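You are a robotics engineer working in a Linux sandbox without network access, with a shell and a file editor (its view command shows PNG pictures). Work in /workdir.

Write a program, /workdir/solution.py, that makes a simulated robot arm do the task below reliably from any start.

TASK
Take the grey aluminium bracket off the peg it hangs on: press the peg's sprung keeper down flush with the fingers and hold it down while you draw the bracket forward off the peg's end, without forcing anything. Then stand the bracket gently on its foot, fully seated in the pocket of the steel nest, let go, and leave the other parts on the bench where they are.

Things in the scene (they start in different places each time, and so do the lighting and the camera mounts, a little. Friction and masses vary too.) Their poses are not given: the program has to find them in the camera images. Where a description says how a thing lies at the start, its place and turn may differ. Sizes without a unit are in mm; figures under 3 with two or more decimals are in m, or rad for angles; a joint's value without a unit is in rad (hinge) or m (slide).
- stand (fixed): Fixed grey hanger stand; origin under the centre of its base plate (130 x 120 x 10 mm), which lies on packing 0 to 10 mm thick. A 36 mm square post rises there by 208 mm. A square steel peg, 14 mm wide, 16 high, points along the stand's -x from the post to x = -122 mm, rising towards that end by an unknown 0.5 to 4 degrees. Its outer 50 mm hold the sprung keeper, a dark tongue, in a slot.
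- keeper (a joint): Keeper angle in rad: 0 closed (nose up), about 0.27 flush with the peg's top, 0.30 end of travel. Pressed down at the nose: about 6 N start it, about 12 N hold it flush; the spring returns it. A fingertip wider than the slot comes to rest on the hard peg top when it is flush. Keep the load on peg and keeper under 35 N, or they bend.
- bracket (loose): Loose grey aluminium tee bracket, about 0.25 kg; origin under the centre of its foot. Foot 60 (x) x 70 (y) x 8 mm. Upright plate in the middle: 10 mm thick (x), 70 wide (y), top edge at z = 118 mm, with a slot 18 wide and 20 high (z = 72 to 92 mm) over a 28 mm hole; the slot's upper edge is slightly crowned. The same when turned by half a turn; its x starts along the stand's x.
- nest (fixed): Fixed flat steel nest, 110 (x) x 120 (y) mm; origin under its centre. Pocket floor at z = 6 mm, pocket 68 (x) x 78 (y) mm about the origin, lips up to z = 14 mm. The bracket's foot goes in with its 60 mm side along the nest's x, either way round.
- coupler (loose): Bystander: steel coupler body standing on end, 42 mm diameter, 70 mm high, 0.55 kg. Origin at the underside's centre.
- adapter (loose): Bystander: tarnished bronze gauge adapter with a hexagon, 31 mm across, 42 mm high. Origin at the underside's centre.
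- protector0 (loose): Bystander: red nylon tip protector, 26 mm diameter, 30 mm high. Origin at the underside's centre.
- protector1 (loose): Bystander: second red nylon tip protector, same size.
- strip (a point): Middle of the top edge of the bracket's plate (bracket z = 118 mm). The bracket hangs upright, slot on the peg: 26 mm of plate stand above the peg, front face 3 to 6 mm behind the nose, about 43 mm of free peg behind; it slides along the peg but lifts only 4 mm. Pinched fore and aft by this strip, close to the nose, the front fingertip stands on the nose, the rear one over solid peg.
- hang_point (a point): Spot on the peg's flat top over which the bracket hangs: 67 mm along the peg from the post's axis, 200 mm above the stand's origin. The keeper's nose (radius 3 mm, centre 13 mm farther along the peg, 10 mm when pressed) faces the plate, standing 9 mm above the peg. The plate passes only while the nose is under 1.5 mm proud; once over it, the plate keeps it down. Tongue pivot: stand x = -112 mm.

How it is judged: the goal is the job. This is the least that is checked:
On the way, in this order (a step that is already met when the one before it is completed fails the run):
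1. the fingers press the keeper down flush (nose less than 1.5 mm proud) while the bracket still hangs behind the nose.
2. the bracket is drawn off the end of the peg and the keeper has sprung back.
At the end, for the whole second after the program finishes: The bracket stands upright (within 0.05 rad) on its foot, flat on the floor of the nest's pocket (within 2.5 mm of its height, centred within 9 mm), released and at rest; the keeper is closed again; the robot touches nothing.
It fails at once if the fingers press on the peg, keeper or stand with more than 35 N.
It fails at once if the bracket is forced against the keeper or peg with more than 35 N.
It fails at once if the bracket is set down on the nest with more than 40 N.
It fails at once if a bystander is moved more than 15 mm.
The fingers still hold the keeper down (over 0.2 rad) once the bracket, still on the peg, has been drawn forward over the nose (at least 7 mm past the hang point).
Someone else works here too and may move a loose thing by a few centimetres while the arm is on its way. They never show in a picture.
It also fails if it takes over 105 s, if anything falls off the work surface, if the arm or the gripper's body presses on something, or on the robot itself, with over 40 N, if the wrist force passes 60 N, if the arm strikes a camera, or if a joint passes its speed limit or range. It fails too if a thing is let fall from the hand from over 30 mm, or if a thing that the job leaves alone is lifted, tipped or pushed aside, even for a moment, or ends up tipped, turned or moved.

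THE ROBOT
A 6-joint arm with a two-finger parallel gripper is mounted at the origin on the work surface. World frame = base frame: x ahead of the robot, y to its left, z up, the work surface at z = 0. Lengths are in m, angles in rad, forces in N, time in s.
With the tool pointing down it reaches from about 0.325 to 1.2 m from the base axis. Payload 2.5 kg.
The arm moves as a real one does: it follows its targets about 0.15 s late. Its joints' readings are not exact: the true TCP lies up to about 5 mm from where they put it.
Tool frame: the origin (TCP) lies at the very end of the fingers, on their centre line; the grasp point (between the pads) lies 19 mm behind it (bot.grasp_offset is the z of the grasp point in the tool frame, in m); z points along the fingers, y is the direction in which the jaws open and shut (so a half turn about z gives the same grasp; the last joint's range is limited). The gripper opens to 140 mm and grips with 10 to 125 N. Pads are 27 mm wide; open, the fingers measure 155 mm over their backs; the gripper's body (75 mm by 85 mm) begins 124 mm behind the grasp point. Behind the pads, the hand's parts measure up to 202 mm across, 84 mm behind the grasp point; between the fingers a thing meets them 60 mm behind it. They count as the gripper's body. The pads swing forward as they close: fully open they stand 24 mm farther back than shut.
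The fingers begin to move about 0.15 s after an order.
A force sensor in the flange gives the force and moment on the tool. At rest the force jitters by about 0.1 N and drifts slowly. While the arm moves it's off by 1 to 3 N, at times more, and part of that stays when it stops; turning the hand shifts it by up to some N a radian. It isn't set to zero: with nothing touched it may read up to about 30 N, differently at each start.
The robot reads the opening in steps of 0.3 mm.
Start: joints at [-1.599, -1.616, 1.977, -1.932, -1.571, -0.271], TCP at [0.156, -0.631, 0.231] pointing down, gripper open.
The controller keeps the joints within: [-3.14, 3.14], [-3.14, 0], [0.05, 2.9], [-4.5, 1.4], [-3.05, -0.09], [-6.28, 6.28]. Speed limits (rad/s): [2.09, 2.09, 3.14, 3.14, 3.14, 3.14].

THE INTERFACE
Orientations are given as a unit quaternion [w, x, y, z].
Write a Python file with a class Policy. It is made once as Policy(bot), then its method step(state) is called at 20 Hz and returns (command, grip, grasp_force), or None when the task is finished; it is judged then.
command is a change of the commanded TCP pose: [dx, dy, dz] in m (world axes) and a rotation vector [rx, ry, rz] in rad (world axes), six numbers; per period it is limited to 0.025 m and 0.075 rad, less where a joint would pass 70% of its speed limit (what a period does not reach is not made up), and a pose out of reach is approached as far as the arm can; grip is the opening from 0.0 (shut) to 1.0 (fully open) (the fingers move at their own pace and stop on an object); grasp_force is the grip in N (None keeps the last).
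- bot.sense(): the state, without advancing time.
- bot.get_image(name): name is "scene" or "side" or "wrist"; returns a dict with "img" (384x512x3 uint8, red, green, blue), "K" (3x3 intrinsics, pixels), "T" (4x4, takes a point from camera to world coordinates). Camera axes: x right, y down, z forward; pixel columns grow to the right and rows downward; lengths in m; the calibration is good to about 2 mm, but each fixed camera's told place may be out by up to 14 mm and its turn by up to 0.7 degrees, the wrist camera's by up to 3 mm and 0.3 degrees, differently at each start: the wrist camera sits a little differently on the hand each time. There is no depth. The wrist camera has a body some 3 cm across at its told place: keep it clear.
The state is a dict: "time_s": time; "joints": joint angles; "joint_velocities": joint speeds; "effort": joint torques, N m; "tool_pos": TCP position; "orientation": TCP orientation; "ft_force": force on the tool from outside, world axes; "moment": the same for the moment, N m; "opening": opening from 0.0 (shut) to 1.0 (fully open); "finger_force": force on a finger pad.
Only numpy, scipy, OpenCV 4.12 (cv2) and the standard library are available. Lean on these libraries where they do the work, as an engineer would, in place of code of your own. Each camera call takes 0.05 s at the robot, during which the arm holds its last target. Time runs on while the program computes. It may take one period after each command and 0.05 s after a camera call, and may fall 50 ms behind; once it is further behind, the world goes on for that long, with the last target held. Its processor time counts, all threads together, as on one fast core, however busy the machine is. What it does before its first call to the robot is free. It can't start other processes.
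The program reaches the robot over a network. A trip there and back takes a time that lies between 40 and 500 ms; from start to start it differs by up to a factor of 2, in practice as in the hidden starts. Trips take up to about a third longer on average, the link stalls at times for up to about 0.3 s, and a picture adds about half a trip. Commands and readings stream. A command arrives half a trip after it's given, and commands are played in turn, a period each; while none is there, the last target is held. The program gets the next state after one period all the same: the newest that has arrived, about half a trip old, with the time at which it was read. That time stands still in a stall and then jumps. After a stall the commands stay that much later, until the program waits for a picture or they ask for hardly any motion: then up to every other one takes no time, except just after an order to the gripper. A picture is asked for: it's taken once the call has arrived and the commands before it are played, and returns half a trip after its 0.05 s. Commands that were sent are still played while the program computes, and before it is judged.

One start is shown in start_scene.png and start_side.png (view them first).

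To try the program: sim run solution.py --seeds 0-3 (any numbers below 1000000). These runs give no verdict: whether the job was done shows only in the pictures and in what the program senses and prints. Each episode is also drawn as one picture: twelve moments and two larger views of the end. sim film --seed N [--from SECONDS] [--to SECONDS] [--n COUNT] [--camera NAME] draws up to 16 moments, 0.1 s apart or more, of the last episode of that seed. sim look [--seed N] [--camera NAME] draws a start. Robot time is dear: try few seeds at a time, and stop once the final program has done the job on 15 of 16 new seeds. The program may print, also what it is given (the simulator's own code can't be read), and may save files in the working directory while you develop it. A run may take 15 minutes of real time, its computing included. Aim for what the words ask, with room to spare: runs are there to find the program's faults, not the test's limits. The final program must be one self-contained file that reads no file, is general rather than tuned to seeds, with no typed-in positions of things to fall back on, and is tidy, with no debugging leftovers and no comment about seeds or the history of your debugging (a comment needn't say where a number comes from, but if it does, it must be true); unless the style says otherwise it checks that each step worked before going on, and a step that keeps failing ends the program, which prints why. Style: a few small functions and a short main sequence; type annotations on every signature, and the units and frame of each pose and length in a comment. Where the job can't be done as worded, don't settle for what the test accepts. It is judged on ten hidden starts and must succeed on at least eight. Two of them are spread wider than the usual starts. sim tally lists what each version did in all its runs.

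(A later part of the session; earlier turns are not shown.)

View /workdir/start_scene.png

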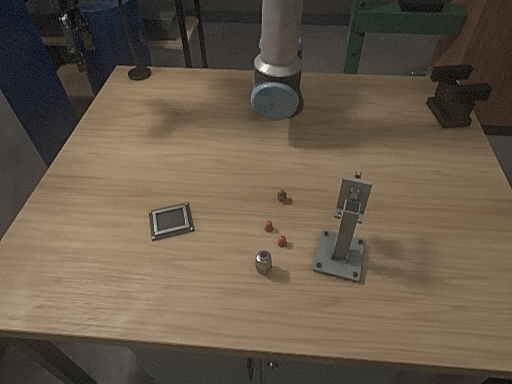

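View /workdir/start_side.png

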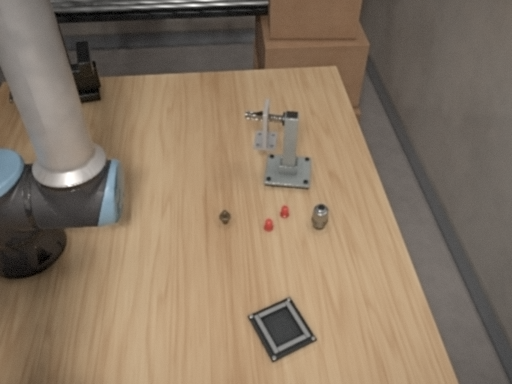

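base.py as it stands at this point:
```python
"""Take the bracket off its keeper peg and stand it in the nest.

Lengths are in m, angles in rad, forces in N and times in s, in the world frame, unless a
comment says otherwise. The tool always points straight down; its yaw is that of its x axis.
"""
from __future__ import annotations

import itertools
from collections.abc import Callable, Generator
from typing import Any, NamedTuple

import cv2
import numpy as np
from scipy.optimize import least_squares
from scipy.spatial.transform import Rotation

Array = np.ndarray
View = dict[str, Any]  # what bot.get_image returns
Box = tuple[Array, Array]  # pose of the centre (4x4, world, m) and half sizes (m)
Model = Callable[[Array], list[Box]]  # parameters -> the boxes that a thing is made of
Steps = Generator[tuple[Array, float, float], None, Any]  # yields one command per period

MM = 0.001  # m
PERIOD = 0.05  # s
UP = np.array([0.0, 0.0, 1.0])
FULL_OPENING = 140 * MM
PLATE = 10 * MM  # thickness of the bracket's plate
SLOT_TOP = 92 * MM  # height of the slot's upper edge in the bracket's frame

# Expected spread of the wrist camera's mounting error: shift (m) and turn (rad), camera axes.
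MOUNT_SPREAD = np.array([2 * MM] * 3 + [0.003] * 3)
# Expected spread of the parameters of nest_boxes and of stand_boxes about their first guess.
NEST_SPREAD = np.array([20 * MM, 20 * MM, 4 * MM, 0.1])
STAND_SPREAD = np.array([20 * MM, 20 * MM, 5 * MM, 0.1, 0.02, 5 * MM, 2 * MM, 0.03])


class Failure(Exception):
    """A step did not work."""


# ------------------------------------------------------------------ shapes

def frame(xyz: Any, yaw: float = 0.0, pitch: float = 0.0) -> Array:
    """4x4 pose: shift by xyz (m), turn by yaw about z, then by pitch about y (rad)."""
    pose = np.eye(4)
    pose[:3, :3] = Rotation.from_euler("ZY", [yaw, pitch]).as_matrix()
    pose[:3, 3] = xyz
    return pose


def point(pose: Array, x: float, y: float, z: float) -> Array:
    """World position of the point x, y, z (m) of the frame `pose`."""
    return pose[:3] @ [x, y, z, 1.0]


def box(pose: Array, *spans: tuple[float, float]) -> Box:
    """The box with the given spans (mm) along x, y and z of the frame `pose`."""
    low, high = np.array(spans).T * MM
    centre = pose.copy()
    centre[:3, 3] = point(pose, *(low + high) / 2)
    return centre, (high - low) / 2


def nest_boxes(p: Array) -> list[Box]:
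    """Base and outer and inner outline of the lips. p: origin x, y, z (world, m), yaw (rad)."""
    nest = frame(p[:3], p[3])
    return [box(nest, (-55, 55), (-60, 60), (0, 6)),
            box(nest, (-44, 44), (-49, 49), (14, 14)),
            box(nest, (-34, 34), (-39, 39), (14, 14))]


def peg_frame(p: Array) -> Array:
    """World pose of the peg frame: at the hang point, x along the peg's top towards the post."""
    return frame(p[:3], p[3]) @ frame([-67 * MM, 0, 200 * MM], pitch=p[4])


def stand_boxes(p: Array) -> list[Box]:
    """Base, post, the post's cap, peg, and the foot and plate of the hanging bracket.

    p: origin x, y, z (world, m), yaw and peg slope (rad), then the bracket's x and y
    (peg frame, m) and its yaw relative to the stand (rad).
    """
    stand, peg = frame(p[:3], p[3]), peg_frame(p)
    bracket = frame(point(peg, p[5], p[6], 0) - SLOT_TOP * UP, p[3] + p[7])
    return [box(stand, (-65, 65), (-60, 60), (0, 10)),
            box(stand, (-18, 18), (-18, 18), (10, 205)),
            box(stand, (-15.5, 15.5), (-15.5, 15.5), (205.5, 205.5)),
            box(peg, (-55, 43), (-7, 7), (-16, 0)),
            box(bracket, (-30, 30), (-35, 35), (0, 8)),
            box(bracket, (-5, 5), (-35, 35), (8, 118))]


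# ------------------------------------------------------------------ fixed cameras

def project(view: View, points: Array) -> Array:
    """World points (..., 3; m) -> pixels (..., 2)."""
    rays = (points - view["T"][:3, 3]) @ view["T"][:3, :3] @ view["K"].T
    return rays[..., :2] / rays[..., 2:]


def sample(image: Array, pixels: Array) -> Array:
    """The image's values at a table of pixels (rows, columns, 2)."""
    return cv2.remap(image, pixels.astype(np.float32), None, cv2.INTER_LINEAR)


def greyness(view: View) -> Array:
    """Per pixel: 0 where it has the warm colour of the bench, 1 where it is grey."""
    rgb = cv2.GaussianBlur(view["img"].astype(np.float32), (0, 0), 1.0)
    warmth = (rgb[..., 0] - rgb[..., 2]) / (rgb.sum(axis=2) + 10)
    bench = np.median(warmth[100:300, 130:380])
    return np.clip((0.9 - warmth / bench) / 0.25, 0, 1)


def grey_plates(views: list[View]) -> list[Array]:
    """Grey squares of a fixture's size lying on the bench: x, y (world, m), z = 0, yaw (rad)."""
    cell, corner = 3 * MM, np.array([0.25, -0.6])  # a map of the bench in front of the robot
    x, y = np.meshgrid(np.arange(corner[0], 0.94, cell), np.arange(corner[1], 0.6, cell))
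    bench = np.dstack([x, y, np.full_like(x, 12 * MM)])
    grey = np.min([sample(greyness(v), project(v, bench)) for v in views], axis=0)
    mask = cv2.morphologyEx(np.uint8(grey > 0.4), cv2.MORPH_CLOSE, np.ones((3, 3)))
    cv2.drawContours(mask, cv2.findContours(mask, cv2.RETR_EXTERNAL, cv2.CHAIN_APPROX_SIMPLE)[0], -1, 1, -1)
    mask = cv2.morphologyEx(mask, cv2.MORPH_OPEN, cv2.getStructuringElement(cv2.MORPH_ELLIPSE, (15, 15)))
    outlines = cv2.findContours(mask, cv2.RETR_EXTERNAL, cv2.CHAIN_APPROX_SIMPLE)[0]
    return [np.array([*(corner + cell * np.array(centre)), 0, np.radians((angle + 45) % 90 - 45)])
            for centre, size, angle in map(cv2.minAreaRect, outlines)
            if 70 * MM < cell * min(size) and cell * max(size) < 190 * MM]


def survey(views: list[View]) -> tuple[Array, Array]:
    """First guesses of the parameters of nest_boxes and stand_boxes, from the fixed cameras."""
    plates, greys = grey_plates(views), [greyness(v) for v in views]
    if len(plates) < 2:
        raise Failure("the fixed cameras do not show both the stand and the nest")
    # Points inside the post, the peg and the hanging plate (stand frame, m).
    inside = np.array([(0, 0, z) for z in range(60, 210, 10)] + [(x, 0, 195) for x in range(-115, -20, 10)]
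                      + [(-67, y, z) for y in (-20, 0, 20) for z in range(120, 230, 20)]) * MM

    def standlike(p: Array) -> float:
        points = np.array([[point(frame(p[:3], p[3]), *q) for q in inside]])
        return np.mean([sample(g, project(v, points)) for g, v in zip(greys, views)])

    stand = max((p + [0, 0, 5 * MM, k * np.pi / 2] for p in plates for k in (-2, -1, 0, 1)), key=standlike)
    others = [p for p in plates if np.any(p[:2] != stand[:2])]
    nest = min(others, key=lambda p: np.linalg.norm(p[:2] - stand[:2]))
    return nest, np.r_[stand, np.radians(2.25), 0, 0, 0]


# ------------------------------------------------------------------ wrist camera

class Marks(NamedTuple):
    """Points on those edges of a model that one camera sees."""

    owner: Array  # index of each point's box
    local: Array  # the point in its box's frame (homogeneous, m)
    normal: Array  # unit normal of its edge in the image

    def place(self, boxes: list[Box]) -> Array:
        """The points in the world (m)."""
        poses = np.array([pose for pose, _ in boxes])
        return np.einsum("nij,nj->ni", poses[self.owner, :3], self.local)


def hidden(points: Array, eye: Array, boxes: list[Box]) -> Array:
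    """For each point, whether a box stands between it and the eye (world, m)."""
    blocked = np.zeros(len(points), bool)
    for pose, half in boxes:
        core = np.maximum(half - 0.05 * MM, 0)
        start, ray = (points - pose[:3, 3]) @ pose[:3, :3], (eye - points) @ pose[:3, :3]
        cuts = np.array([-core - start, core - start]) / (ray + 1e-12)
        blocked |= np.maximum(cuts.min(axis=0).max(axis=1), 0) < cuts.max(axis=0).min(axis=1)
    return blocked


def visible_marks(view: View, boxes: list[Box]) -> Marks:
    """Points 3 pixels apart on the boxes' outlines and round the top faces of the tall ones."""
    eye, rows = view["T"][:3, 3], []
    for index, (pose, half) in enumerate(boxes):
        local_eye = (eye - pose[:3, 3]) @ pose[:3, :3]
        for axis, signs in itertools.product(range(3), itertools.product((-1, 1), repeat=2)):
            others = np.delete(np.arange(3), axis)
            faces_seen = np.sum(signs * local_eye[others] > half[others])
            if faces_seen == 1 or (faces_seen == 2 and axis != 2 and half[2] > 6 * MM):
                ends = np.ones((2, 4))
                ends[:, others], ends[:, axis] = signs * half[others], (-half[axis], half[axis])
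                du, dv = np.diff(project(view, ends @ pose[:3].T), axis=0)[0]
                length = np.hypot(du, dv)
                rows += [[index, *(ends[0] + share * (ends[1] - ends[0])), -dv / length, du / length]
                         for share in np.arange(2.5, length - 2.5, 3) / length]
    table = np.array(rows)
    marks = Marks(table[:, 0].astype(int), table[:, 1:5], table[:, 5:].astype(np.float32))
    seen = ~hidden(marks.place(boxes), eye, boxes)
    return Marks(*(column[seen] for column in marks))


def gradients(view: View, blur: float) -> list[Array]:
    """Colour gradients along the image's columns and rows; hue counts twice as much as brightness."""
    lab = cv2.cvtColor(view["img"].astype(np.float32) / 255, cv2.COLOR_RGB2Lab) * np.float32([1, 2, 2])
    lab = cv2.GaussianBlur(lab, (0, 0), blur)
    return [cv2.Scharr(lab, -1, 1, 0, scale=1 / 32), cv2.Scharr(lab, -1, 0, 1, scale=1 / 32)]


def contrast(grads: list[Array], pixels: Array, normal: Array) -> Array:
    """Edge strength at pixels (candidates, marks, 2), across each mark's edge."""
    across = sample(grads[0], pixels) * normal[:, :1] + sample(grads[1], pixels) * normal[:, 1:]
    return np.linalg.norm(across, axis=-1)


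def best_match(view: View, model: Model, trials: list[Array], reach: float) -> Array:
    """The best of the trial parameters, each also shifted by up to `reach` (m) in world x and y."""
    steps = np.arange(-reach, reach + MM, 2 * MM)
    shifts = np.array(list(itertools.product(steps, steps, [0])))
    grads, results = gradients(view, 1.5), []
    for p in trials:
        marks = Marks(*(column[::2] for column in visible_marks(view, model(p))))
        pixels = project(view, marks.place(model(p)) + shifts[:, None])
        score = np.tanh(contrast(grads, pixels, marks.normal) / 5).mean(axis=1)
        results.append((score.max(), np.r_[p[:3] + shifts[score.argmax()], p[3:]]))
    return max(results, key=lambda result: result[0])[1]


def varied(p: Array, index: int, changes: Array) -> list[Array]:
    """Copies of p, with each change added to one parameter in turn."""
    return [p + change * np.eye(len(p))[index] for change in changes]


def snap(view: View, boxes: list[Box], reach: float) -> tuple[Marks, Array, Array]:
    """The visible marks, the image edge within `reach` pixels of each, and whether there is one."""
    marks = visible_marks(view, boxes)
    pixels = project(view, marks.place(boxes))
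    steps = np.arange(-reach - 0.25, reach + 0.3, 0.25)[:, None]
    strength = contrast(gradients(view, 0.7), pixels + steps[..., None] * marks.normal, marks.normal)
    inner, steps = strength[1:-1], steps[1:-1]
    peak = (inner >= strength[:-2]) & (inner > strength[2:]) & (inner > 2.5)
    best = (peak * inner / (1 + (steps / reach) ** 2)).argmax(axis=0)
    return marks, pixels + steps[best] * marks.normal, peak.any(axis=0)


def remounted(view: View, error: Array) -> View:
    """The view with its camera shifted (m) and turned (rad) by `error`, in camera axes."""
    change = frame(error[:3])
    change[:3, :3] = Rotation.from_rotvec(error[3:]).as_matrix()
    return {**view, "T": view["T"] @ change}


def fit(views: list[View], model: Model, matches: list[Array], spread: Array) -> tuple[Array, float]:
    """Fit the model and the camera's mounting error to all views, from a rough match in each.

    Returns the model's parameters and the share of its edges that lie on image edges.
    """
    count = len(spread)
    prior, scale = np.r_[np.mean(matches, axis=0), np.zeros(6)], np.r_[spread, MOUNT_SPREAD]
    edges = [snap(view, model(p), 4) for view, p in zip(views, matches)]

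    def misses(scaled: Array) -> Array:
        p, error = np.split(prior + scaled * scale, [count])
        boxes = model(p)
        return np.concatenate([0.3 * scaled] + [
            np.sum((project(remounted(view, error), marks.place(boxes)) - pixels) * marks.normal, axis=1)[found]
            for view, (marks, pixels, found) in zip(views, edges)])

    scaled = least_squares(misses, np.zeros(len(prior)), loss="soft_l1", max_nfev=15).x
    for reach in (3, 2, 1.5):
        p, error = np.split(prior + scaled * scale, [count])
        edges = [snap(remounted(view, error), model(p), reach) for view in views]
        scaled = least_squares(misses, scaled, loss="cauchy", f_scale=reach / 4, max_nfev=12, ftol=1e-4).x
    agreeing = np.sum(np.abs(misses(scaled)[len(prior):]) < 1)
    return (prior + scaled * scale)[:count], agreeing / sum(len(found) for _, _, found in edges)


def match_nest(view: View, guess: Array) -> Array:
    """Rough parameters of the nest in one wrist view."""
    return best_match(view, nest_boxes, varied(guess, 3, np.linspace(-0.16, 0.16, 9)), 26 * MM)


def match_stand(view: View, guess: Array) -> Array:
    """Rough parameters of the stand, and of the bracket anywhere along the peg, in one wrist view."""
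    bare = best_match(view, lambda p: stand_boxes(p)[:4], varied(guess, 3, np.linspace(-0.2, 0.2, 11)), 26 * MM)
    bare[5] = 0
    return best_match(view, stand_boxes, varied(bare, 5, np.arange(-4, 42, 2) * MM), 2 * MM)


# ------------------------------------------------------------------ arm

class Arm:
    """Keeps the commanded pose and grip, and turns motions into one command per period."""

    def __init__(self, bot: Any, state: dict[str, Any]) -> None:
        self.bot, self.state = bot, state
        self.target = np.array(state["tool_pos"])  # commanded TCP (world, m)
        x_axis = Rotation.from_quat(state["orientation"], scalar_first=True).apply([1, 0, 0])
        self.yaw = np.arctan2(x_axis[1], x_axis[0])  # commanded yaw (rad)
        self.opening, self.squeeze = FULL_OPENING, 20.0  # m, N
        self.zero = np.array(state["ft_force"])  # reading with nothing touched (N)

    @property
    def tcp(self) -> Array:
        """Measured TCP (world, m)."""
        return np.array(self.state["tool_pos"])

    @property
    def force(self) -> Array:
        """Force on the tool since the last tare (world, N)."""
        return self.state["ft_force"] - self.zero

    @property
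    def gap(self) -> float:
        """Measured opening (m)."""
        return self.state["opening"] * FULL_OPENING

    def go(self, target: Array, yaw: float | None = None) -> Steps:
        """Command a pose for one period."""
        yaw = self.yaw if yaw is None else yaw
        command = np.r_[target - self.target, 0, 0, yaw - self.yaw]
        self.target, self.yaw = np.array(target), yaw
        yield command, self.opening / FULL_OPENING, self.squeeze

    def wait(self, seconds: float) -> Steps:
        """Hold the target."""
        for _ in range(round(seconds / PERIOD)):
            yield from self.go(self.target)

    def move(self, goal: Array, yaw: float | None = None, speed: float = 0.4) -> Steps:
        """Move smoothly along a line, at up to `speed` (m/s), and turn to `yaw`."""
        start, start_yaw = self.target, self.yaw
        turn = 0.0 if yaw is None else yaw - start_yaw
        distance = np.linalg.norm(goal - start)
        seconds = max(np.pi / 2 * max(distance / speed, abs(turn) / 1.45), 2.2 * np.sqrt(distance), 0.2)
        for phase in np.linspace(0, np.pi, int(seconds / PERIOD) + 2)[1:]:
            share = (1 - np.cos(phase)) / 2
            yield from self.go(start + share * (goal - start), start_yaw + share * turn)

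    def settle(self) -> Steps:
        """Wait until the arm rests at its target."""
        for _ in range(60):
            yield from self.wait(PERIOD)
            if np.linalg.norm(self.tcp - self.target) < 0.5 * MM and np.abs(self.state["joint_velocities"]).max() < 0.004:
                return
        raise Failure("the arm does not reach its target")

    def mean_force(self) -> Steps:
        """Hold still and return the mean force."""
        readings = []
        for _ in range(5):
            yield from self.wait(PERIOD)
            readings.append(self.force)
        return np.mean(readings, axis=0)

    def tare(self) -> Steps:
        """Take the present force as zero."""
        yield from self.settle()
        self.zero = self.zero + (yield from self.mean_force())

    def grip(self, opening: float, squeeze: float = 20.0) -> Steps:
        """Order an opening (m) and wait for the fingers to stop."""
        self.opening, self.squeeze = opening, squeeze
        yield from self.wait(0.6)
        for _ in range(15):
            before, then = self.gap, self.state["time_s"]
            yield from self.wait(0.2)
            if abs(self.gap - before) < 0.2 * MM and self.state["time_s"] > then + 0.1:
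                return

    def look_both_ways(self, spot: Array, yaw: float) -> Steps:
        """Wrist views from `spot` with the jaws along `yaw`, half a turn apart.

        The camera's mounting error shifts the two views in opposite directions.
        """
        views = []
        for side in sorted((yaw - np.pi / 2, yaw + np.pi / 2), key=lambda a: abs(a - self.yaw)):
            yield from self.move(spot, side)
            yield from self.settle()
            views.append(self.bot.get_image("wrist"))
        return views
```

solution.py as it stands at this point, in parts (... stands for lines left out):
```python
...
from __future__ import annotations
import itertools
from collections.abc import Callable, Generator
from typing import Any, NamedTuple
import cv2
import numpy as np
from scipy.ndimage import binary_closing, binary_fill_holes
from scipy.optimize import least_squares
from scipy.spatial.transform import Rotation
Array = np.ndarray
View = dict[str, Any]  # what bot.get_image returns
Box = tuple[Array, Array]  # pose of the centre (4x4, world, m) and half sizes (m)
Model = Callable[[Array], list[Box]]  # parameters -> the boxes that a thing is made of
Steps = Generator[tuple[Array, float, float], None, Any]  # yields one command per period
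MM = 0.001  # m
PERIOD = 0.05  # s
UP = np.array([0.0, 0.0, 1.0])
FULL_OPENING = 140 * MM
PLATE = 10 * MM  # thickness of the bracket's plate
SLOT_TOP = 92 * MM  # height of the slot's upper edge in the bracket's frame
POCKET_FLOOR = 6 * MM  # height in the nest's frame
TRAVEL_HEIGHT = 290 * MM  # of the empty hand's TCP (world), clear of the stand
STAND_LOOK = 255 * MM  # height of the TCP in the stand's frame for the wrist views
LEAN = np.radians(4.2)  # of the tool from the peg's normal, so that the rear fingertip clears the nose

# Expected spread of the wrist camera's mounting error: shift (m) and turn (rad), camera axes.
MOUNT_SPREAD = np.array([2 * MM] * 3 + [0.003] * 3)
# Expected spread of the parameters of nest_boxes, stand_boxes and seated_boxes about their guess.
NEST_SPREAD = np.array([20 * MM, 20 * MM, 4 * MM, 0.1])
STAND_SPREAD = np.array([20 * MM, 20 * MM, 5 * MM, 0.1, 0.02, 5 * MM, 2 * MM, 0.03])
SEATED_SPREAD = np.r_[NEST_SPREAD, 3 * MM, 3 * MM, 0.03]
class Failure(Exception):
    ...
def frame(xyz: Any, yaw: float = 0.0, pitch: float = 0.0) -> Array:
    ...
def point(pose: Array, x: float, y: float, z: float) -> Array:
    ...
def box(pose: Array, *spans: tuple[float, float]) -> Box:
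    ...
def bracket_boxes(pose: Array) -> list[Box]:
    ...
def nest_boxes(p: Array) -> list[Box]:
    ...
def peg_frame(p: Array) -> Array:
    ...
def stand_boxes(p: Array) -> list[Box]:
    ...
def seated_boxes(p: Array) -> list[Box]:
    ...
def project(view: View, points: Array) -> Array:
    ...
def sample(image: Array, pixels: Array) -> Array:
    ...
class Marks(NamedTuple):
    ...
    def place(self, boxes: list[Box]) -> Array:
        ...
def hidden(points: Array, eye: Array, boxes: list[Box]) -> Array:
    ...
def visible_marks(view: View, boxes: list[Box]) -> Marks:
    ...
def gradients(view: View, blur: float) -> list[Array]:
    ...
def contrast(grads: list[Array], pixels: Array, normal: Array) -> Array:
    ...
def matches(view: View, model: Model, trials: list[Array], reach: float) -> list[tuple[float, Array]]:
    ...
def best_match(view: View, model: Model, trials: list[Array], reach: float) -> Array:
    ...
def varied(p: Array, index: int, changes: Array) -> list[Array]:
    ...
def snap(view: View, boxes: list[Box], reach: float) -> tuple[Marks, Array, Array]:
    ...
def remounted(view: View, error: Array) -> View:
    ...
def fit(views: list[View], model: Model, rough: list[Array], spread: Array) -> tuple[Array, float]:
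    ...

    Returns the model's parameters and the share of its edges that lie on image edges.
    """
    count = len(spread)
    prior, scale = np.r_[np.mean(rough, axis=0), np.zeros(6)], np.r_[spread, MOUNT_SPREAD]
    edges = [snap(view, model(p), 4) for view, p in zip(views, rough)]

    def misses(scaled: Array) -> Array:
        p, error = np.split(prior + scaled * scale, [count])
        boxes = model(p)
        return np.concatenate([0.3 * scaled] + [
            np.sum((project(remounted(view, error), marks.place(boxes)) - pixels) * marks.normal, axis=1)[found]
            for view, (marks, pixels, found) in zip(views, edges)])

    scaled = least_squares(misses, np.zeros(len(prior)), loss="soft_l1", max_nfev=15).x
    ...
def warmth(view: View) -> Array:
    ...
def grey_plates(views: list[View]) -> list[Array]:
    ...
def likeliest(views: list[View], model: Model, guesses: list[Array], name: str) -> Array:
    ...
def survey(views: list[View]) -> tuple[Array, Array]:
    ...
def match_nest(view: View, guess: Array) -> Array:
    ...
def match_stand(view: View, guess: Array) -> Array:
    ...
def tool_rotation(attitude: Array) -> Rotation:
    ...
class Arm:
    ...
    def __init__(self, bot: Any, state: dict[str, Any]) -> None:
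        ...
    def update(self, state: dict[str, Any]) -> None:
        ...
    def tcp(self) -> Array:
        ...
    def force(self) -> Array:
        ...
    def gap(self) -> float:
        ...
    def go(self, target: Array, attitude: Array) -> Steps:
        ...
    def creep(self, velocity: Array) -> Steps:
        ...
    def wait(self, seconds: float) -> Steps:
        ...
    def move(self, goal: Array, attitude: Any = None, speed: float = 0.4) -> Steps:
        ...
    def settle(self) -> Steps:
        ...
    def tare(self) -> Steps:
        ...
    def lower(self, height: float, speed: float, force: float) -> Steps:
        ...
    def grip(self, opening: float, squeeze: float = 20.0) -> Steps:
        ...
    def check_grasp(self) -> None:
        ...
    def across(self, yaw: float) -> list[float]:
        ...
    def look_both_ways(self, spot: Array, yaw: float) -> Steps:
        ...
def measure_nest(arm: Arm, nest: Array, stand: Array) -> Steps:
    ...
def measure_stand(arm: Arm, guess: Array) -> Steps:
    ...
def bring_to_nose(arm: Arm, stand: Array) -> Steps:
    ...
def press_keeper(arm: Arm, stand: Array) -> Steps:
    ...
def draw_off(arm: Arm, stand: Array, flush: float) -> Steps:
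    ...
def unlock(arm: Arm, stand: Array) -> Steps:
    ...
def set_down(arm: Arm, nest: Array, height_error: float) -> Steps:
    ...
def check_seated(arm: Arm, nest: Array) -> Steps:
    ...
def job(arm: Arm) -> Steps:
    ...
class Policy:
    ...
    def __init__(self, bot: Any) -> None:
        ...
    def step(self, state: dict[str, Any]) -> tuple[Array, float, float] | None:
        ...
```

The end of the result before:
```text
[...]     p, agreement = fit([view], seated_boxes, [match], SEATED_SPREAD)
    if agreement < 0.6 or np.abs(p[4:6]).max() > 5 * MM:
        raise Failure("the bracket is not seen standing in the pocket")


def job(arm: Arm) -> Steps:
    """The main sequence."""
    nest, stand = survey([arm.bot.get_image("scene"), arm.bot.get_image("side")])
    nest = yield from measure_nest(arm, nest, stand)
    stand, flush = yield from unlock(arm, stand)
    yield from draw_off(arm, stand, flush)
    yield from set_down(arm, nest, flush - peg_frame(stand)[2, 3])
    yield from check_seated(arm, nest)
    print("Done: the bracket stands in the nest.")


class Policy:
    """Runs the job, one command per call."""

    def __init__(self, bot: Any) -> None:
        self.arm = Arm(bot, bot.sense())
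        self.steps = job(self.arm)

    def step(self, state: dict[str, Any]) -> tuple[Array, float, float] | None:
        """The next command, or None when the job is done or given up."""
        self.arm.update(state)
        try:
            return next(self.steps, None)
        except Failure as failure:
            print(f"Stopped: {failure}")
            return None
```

```bash
cd /workdir; python3 - <<'E'
s=open('solution.py').read()
s=s.replace("LEAN = np.radians(4.2)  # of the tool from the peg's normal, so that the rear fingertip clears the nose","# The tool leans forward from the peg's normal, so that the rear fingertip comes onto the nose\n# from above instead of catching on it with its edge.\nLEAN = np.radians(4.2)")
s=s.replace("    def misses(scaled: Array) -> Array:\n","    def misses(scaled: Array) -> Array:\n        \"\"\"A weak pull towards the prior, then each mark's distance from its image edge (pixels).\"\"\"\n")
s=s.replace("    def standlike","    def standlike")
open('solution.py','w').write(s)
E
sim run solution.py --seeds 200-207
```

```text
seed 200: ran (68.63 s, 2.71 s of it while the program computed)
  peaks (forces smoothed over 0.04 s; joint_speed as a share of its limit): {'wrist_N': 24.94, 'joint_speed': 0.44}
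  printed:
    Done: the bracket stands in the nest.
seed 201: ran (67.99 s, 2.27 s of it while the program computed)
  peaks (forces smoothed over 0.04 s; joint_speed as a share of its limit): {'wrist_N': 22.64, 'joint_speed': 0.44}
  printed:
    Done: the bracket stands in the nest.
seed 202: ran (66.8 s, 2.6 s of it while the program computed)
  peaks (forces smoothed over 0.04 s; joint_speed as a share of its limit): {'wrist_N': 22.32, 'joint_speed': 0.44}
  printed:
    Done: the bracket stands in the nest.
seed 203: ran (65.89 s, 2.25 s of it while the program computed)
  peaks (forces smoothed over 0.04 s; joint_speed as a share of its limit): {'wrist_N': 22.78, 'joint_speed': 0.44}
  printed:
    Done: the bracket stands in the nest.
seed 204: ran (68.37 s, 2.52 s of it while the program computed)
  peaks (forces smoothed over 0.04 s; joint_speed as a share of its limit): {'wrist_N': 22.96, 'joint_speed': 0.44}
  printed:
    Done: the bracket stands in the nest.
seed 205: ran (69.65 s, 2.48 s of it while the program computed)
  peaks (forces smoothed over 0.04 s; joint_speed as a share of its limit): {'wrist_N': 24.57, 'joint_speed': 0.44}
  printed:
    Done: the bracket stands in the nest.
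seed 206: ran (68.17 s, 2.32 s of it while the program computed)
  peaks (forces smoothed over 0.04 s; joint_speed as a share of its limit): {'wrist_N': 21.57, 'joint_speed': 0.44}
  printed:
    Done: the bracket stands in the nest.
seed 207: ran (69.64 s, 2.43 s of it while the program computed)
  peaks (forces smoothed over 0.04 s; joint_speed as a share of its limit): {'wrist_N': 24.87, 'joint_speed': 0.44}
  printed:
    Done: the bracket stands in the nest.
seed 200 drawn, picture: /workdir/pics/film_72_200.png
seed 201 drawn, picture: /workdir/pics/film_72_201.png
seed 202 drawn, picture: /workdir/pics/film_72_202.png
seed 203 drawn, picture: /workdir/pics/film_72_203.png
seed 204 drawn, picture: /workdir/pics/film_72_204.png
seed 205 drawn, picture: /workdir/pics/film_72_205.png
seed 206 drawn, picture: /workdir/pics/film_72_206.png
seed 207 drawn, picture: /workdir/pics/film_72_207.png
8 run
```

```bash
cd /workdir; sim run solution.py --seeds 208-215 | grep -v drawn; python3 - <<'E'
import cv2,glob,numpy as np
o=[];b=[]
for s in range(200,216):
    im=cv2.imread(sorted(glob.glob(f'/workdir/pics/film_*_{s}.png'))[-1])
    o.append(cv2.resize(im[790:1010,200:440],(480,440),interpolation=cv2.INTER_CUBIC))
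    b.append(cv2.resize(np.hstack([im[70:200,50:270],im[520:650,950:1170]]),None,fx=1.1,fy=1.1))
cv2.imwrite('/workdir/m.png',np.vstack([np.hstack(o[i:i+4]) for i in range(0,16,4)]))
cv2.imwrite('/workdir/m2.png',cv2.resize(np.vstack([np.hstack(b[i:i+2]) for i in range(0,16,2)]),None,fx=1.6,fy=1.6,interpolation=cv2.INTER_CUBIC))
E
sim tally | tail -20
```

View /workdir/m.png

View /workdir/m2.png

```text
seed 208: ran (67.99 s, 2.41 s of it while the program computed)
  peaks (forces smoothed over 0.04 s; joint_speed as a share of its limit): {'wrist_N': 24.76, 'joint_speed': 0.44}
  printed:
    Done: the bracket stands in the nest.
seed 209: ran (70.21 s, 2.67 s of it while the program computed)
  peaks (forces smoothed over 0.04 s; joint_speed as a share of its limit): {'wrist_N': 23.14, 'joint_speed': 0.44}
  printed:
    Done: the bracket stands in the nest.
seed 210: ran (68.42 s, 2.73 s of it while the program computed)
  peaks (forces smoothed over 0.04 s; joint_speed as a share of its limit): {'wrist_N': 22.88, 'joint_speed': 0.44}
  printed:
    Done: the bracket stands in the nest.
seed 211: ran (68.19 s, 2.42 s of it while the program computed)
  peaks (forces smoothed over 0.04 s; joint_speed as a share of its limit): {'wrist_N': 24.55, 'joint_speed': 0.44}
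  printed:
    Done: the bracket stands in the nest.
seed 212: ran (70.01 s, 2.6 s of it while the program computed)
  peaks (forces smoothed over 0.04 s; joint_speed as a share of its limit): {'wrist_N': 24.53, 'joint_speed': 0.44}
  printed:
    Done: the bracket stands in the nest.
seed 213: ran (70.65 s, 2.69 s of it while the program computed)
  peaks (forces smoothed over 0.04 s; joint_speed as a share of its limit): {'wrist_N': 23.84, 'joint_speed': 0.44}
  printed:
    Done: the bracket stands in the nest.
seed 214: ran (68.95 s, 2.73 s of it while the program computed)
  peaks (forces smoothed over 0.04 s; joint_speed as a share of its limit): {'wrist_N': 24.45, 'joint_speed': 0.44}
  printed:
    Done: the bracket stands in the nest.
seed 215: ran (68.11 s, 2.37 s of it while the program computed)
  peaks (forces smoothed over 0.04 s; joint_speed as a share of its limit): {'wrist_N': 22.93, 'joint_speed': 0.44}
  printed:
    Done: the bracket stands in the nest.
8 run
version 1, probe.py: 12 runs, on seeds 0-11; peak wrist force 0 N, highest fall 0 mm, largest shift of a thing to be left alone 0 mm
version 2, probe.py: 4 runs, on seeds 0-3; peak wrist force 2 N, highest fall 0 mm, largest shift of a thing to be left alone 0 mm
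version 3, probe.py: 1 runs, on seeds 2; peak wrist force 31 N, highest fall 0 mm, largest shift of a thing to be left alone 0 mm
version 4, dev.py: 1 runs, on seeds 2; peak wrist force 25 N, highest fall 0 mm, largest shift of a thing to be left alone 0 mm
version 5, dev.py: 4 runs, on seeds 3-6; peak wrist force 30 N, highest fall 0 mm, largest shift of a thing to be left alone 0 mm
version 6, dev.py: 2 runs, on seeds 3,5; peak wrist force 31 N, highest fall 0 mm, largest shift of a thing to be left alone 0 mm
version 7, dev.py: 2 runs, on seeds 3,5; peak wrist force 25 N, highest fall 0 mm, largest shift of a thing to be left alone 0 mm
version 8, probe.py: 36 runs, on seeds 100-135; peak wrist force 0 N, highest fall 0 mm, largest shift of a thing to be left alone 0 mm
version 9, dev.py: 1 runs, on seeds 7; peak wrist force 22 N, highest fall 0 mm, largest shift of a thing to be left alone 0 mm
version 10, dev2.py: 1 runs, on seeds 8; peak wrist force 22 N, highest fall 0 mm, largest shift of a thing to be left alone 0 mm
version 11, solution.py as it stands: 16 runs, on seeds 200-215; peak wrist force 25 N, highest fall 0 mm, largest shift of a thing to be left alone 0 mm
```

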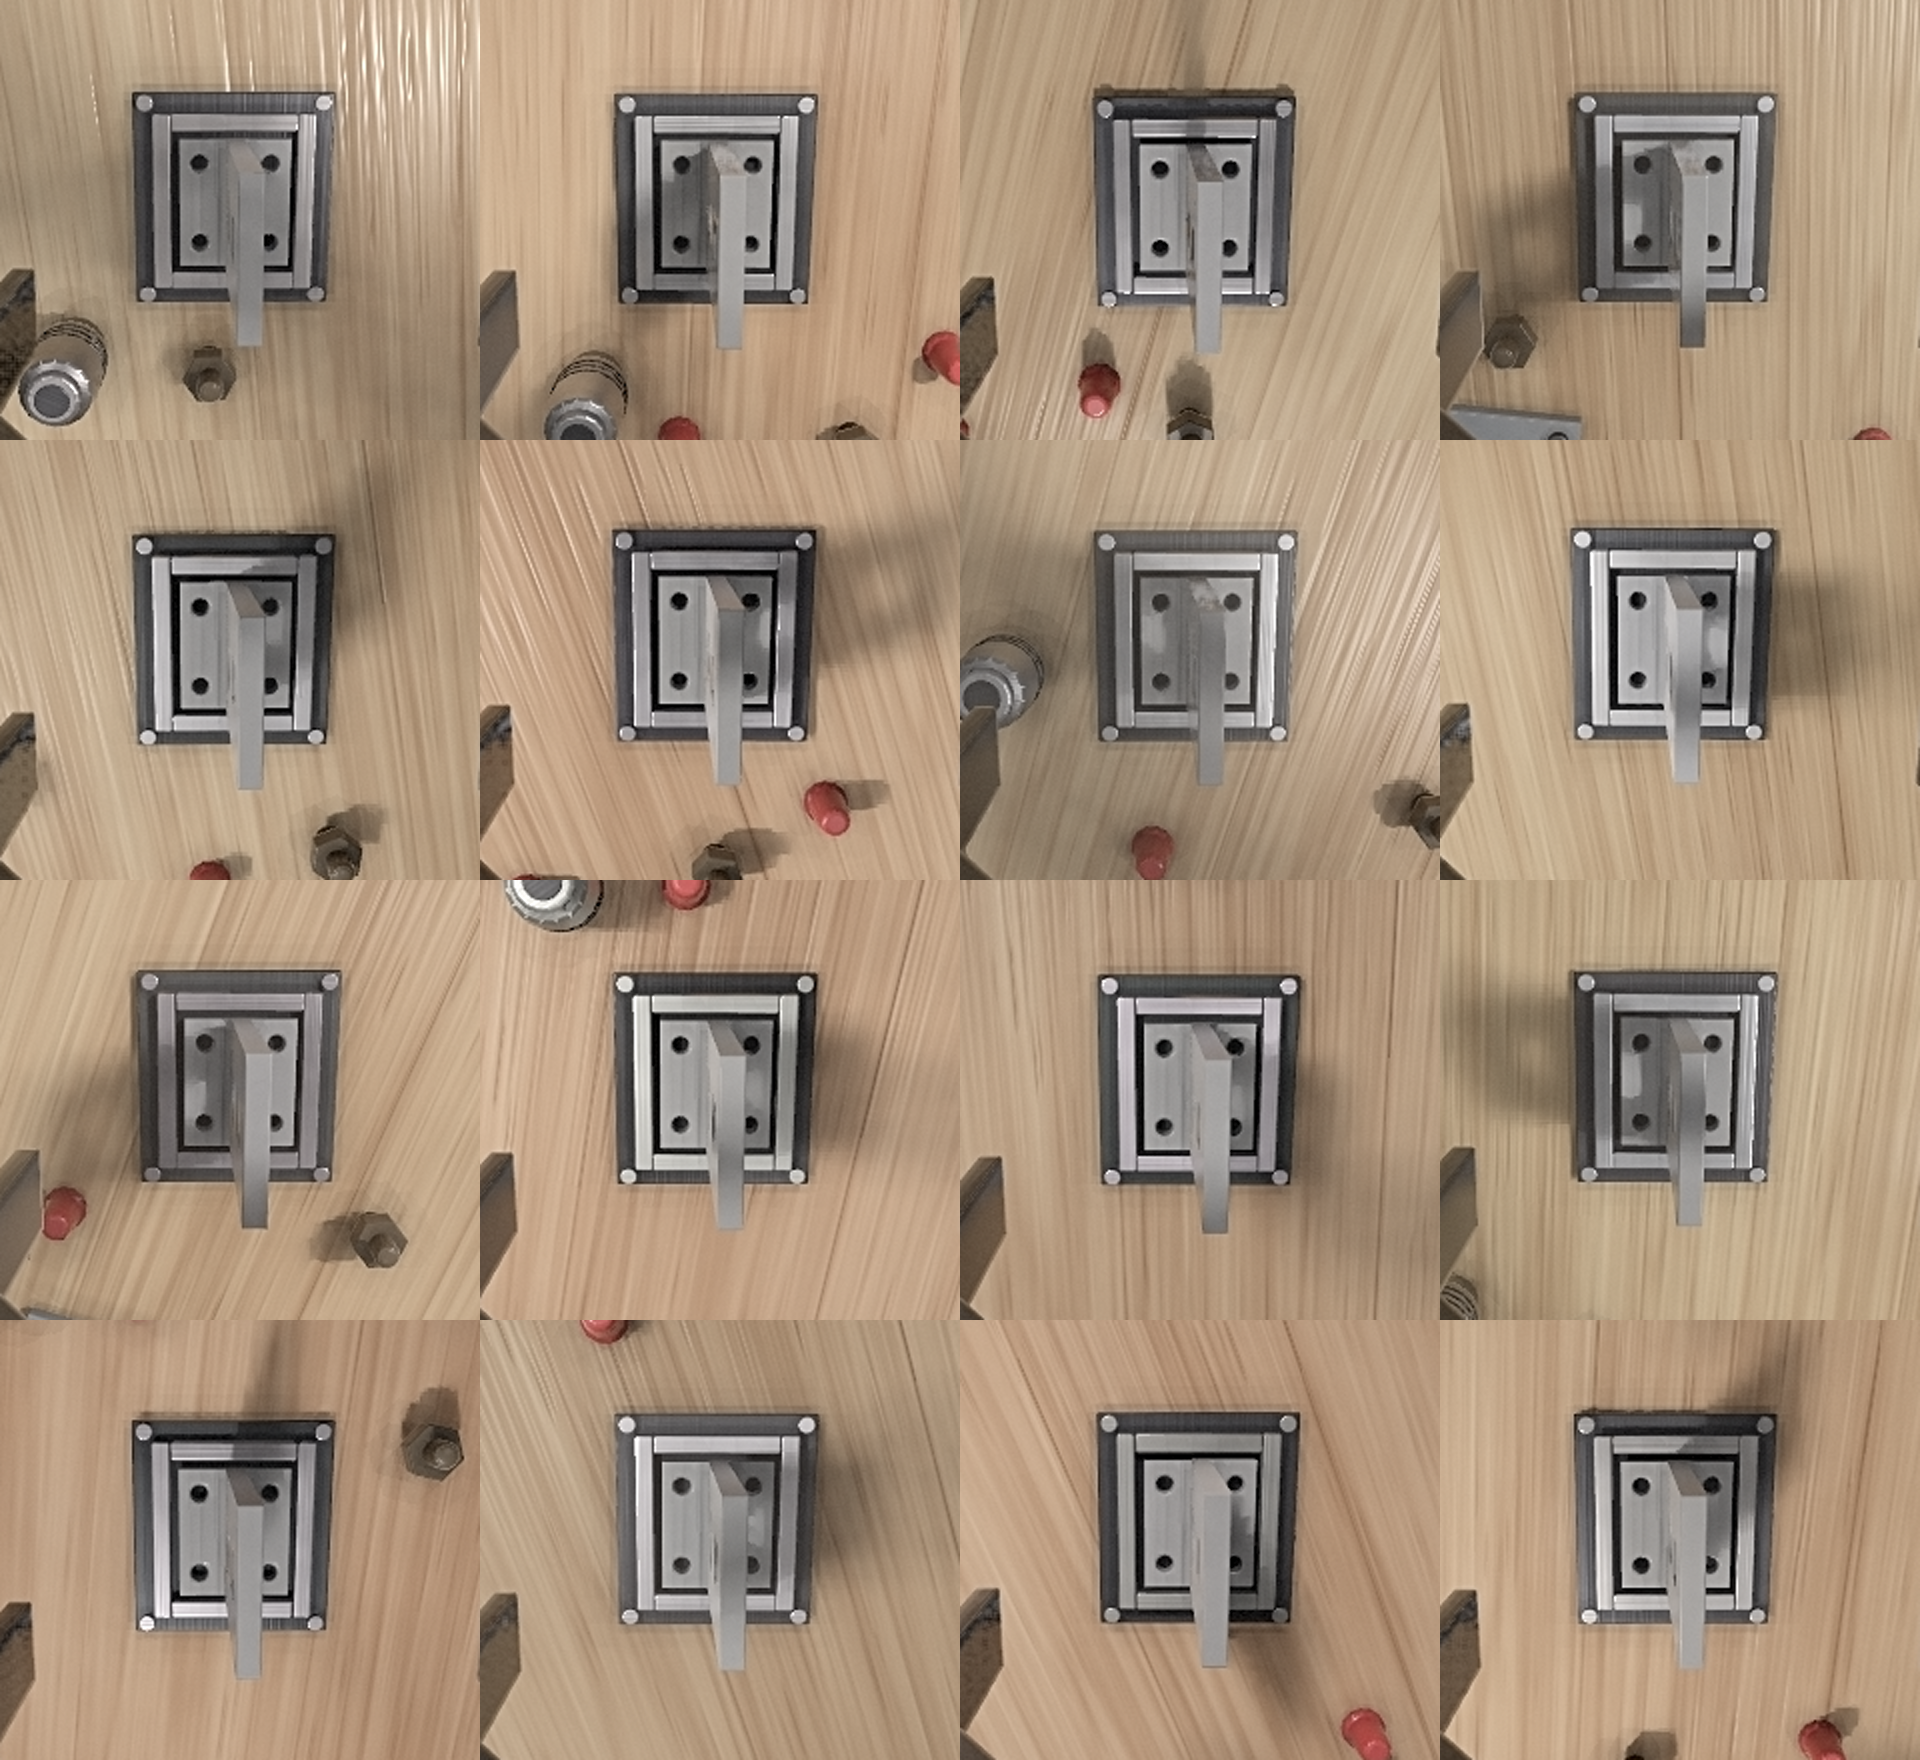

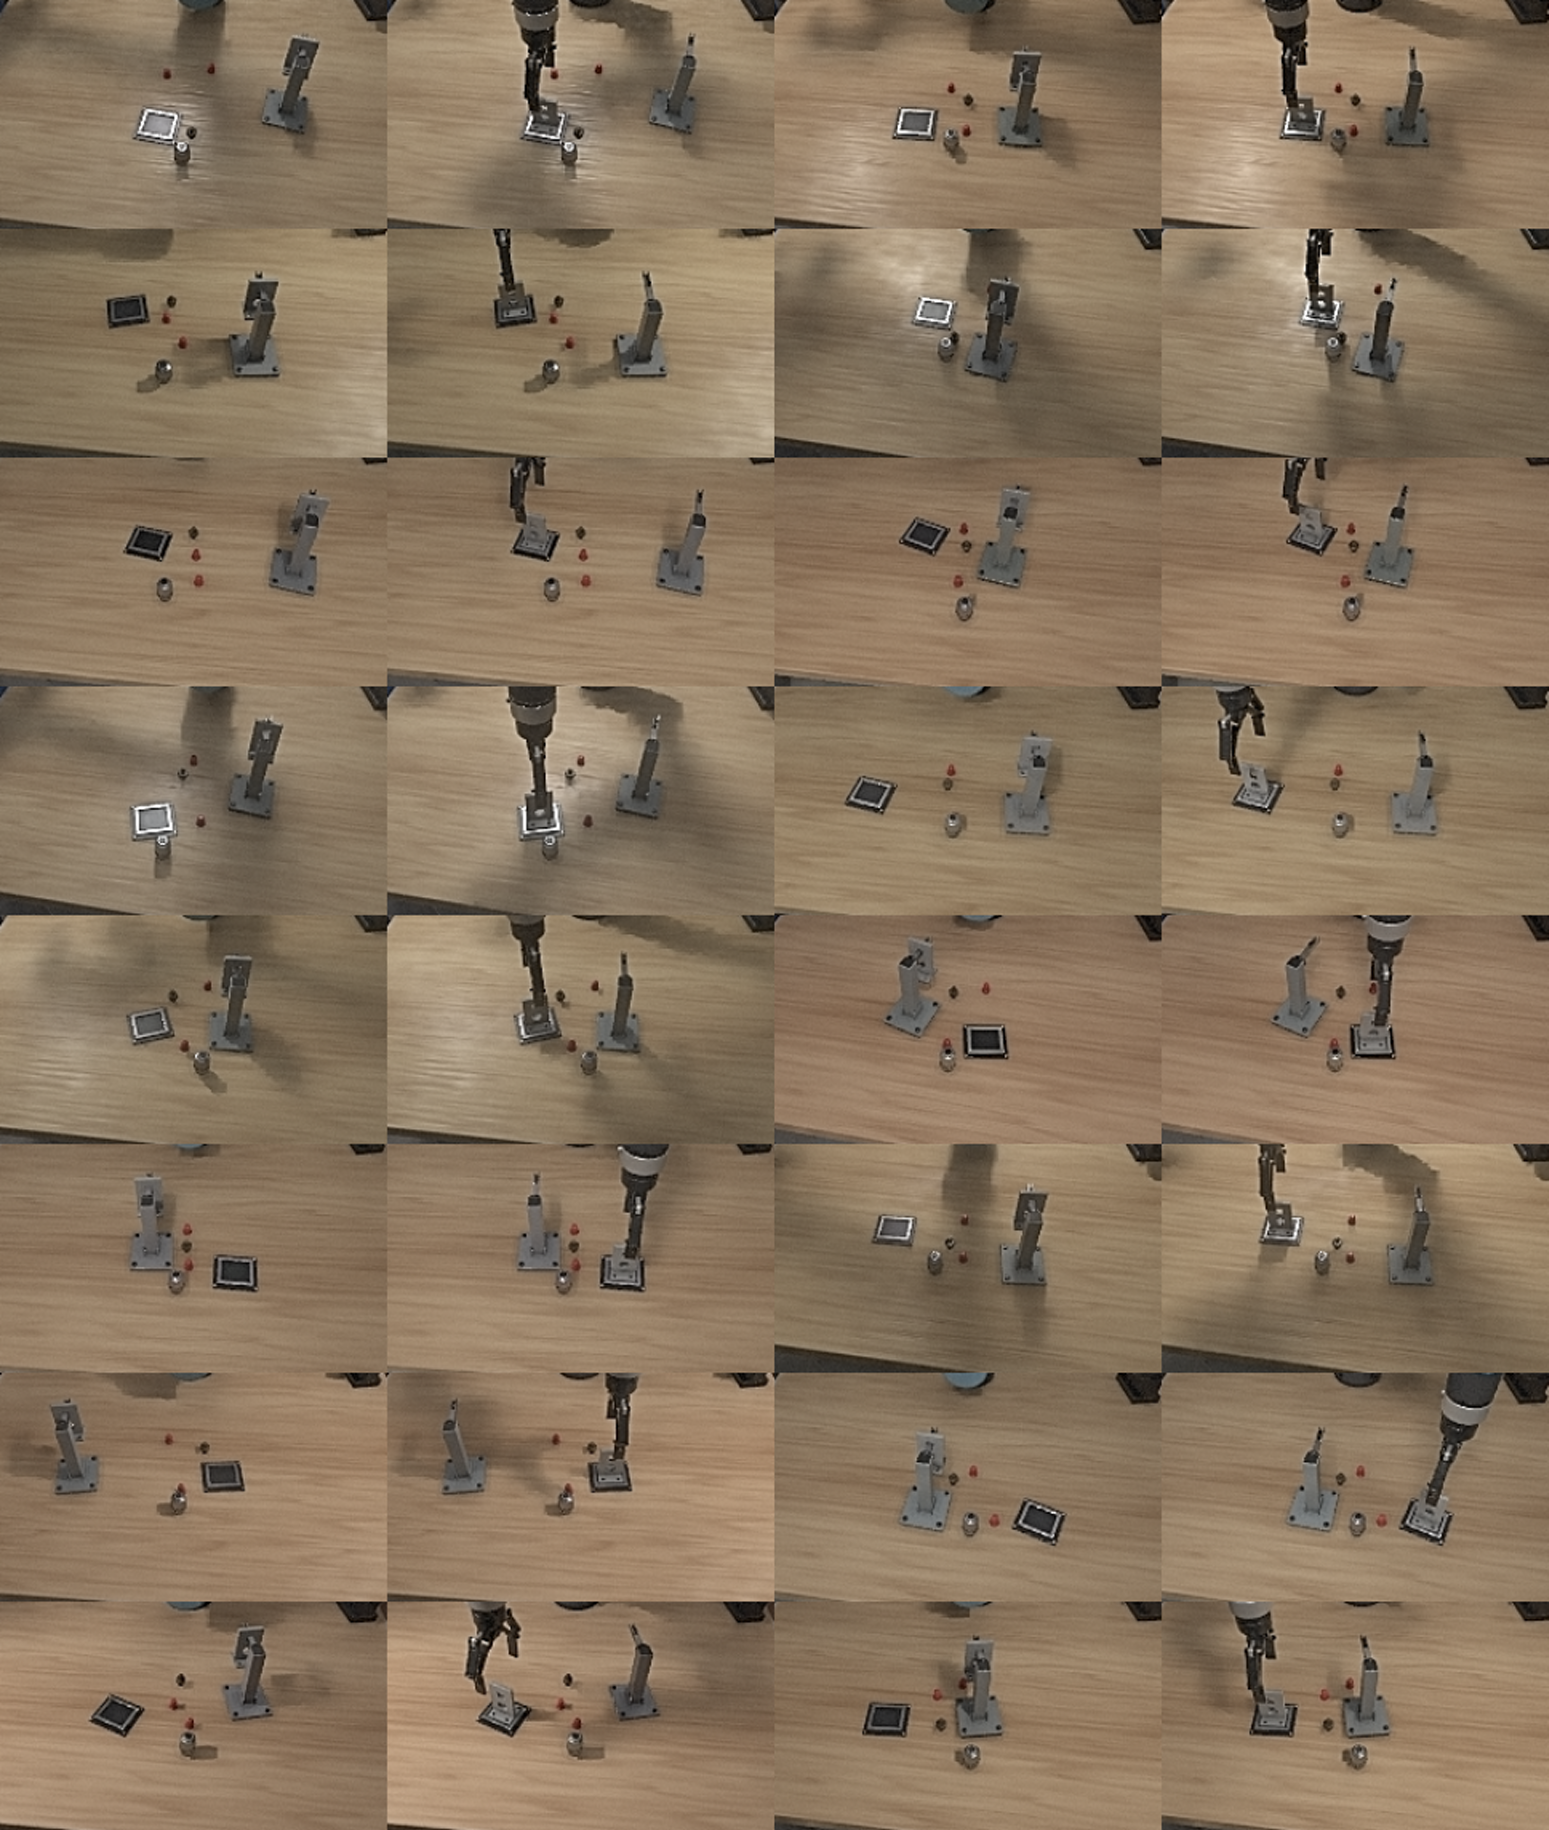

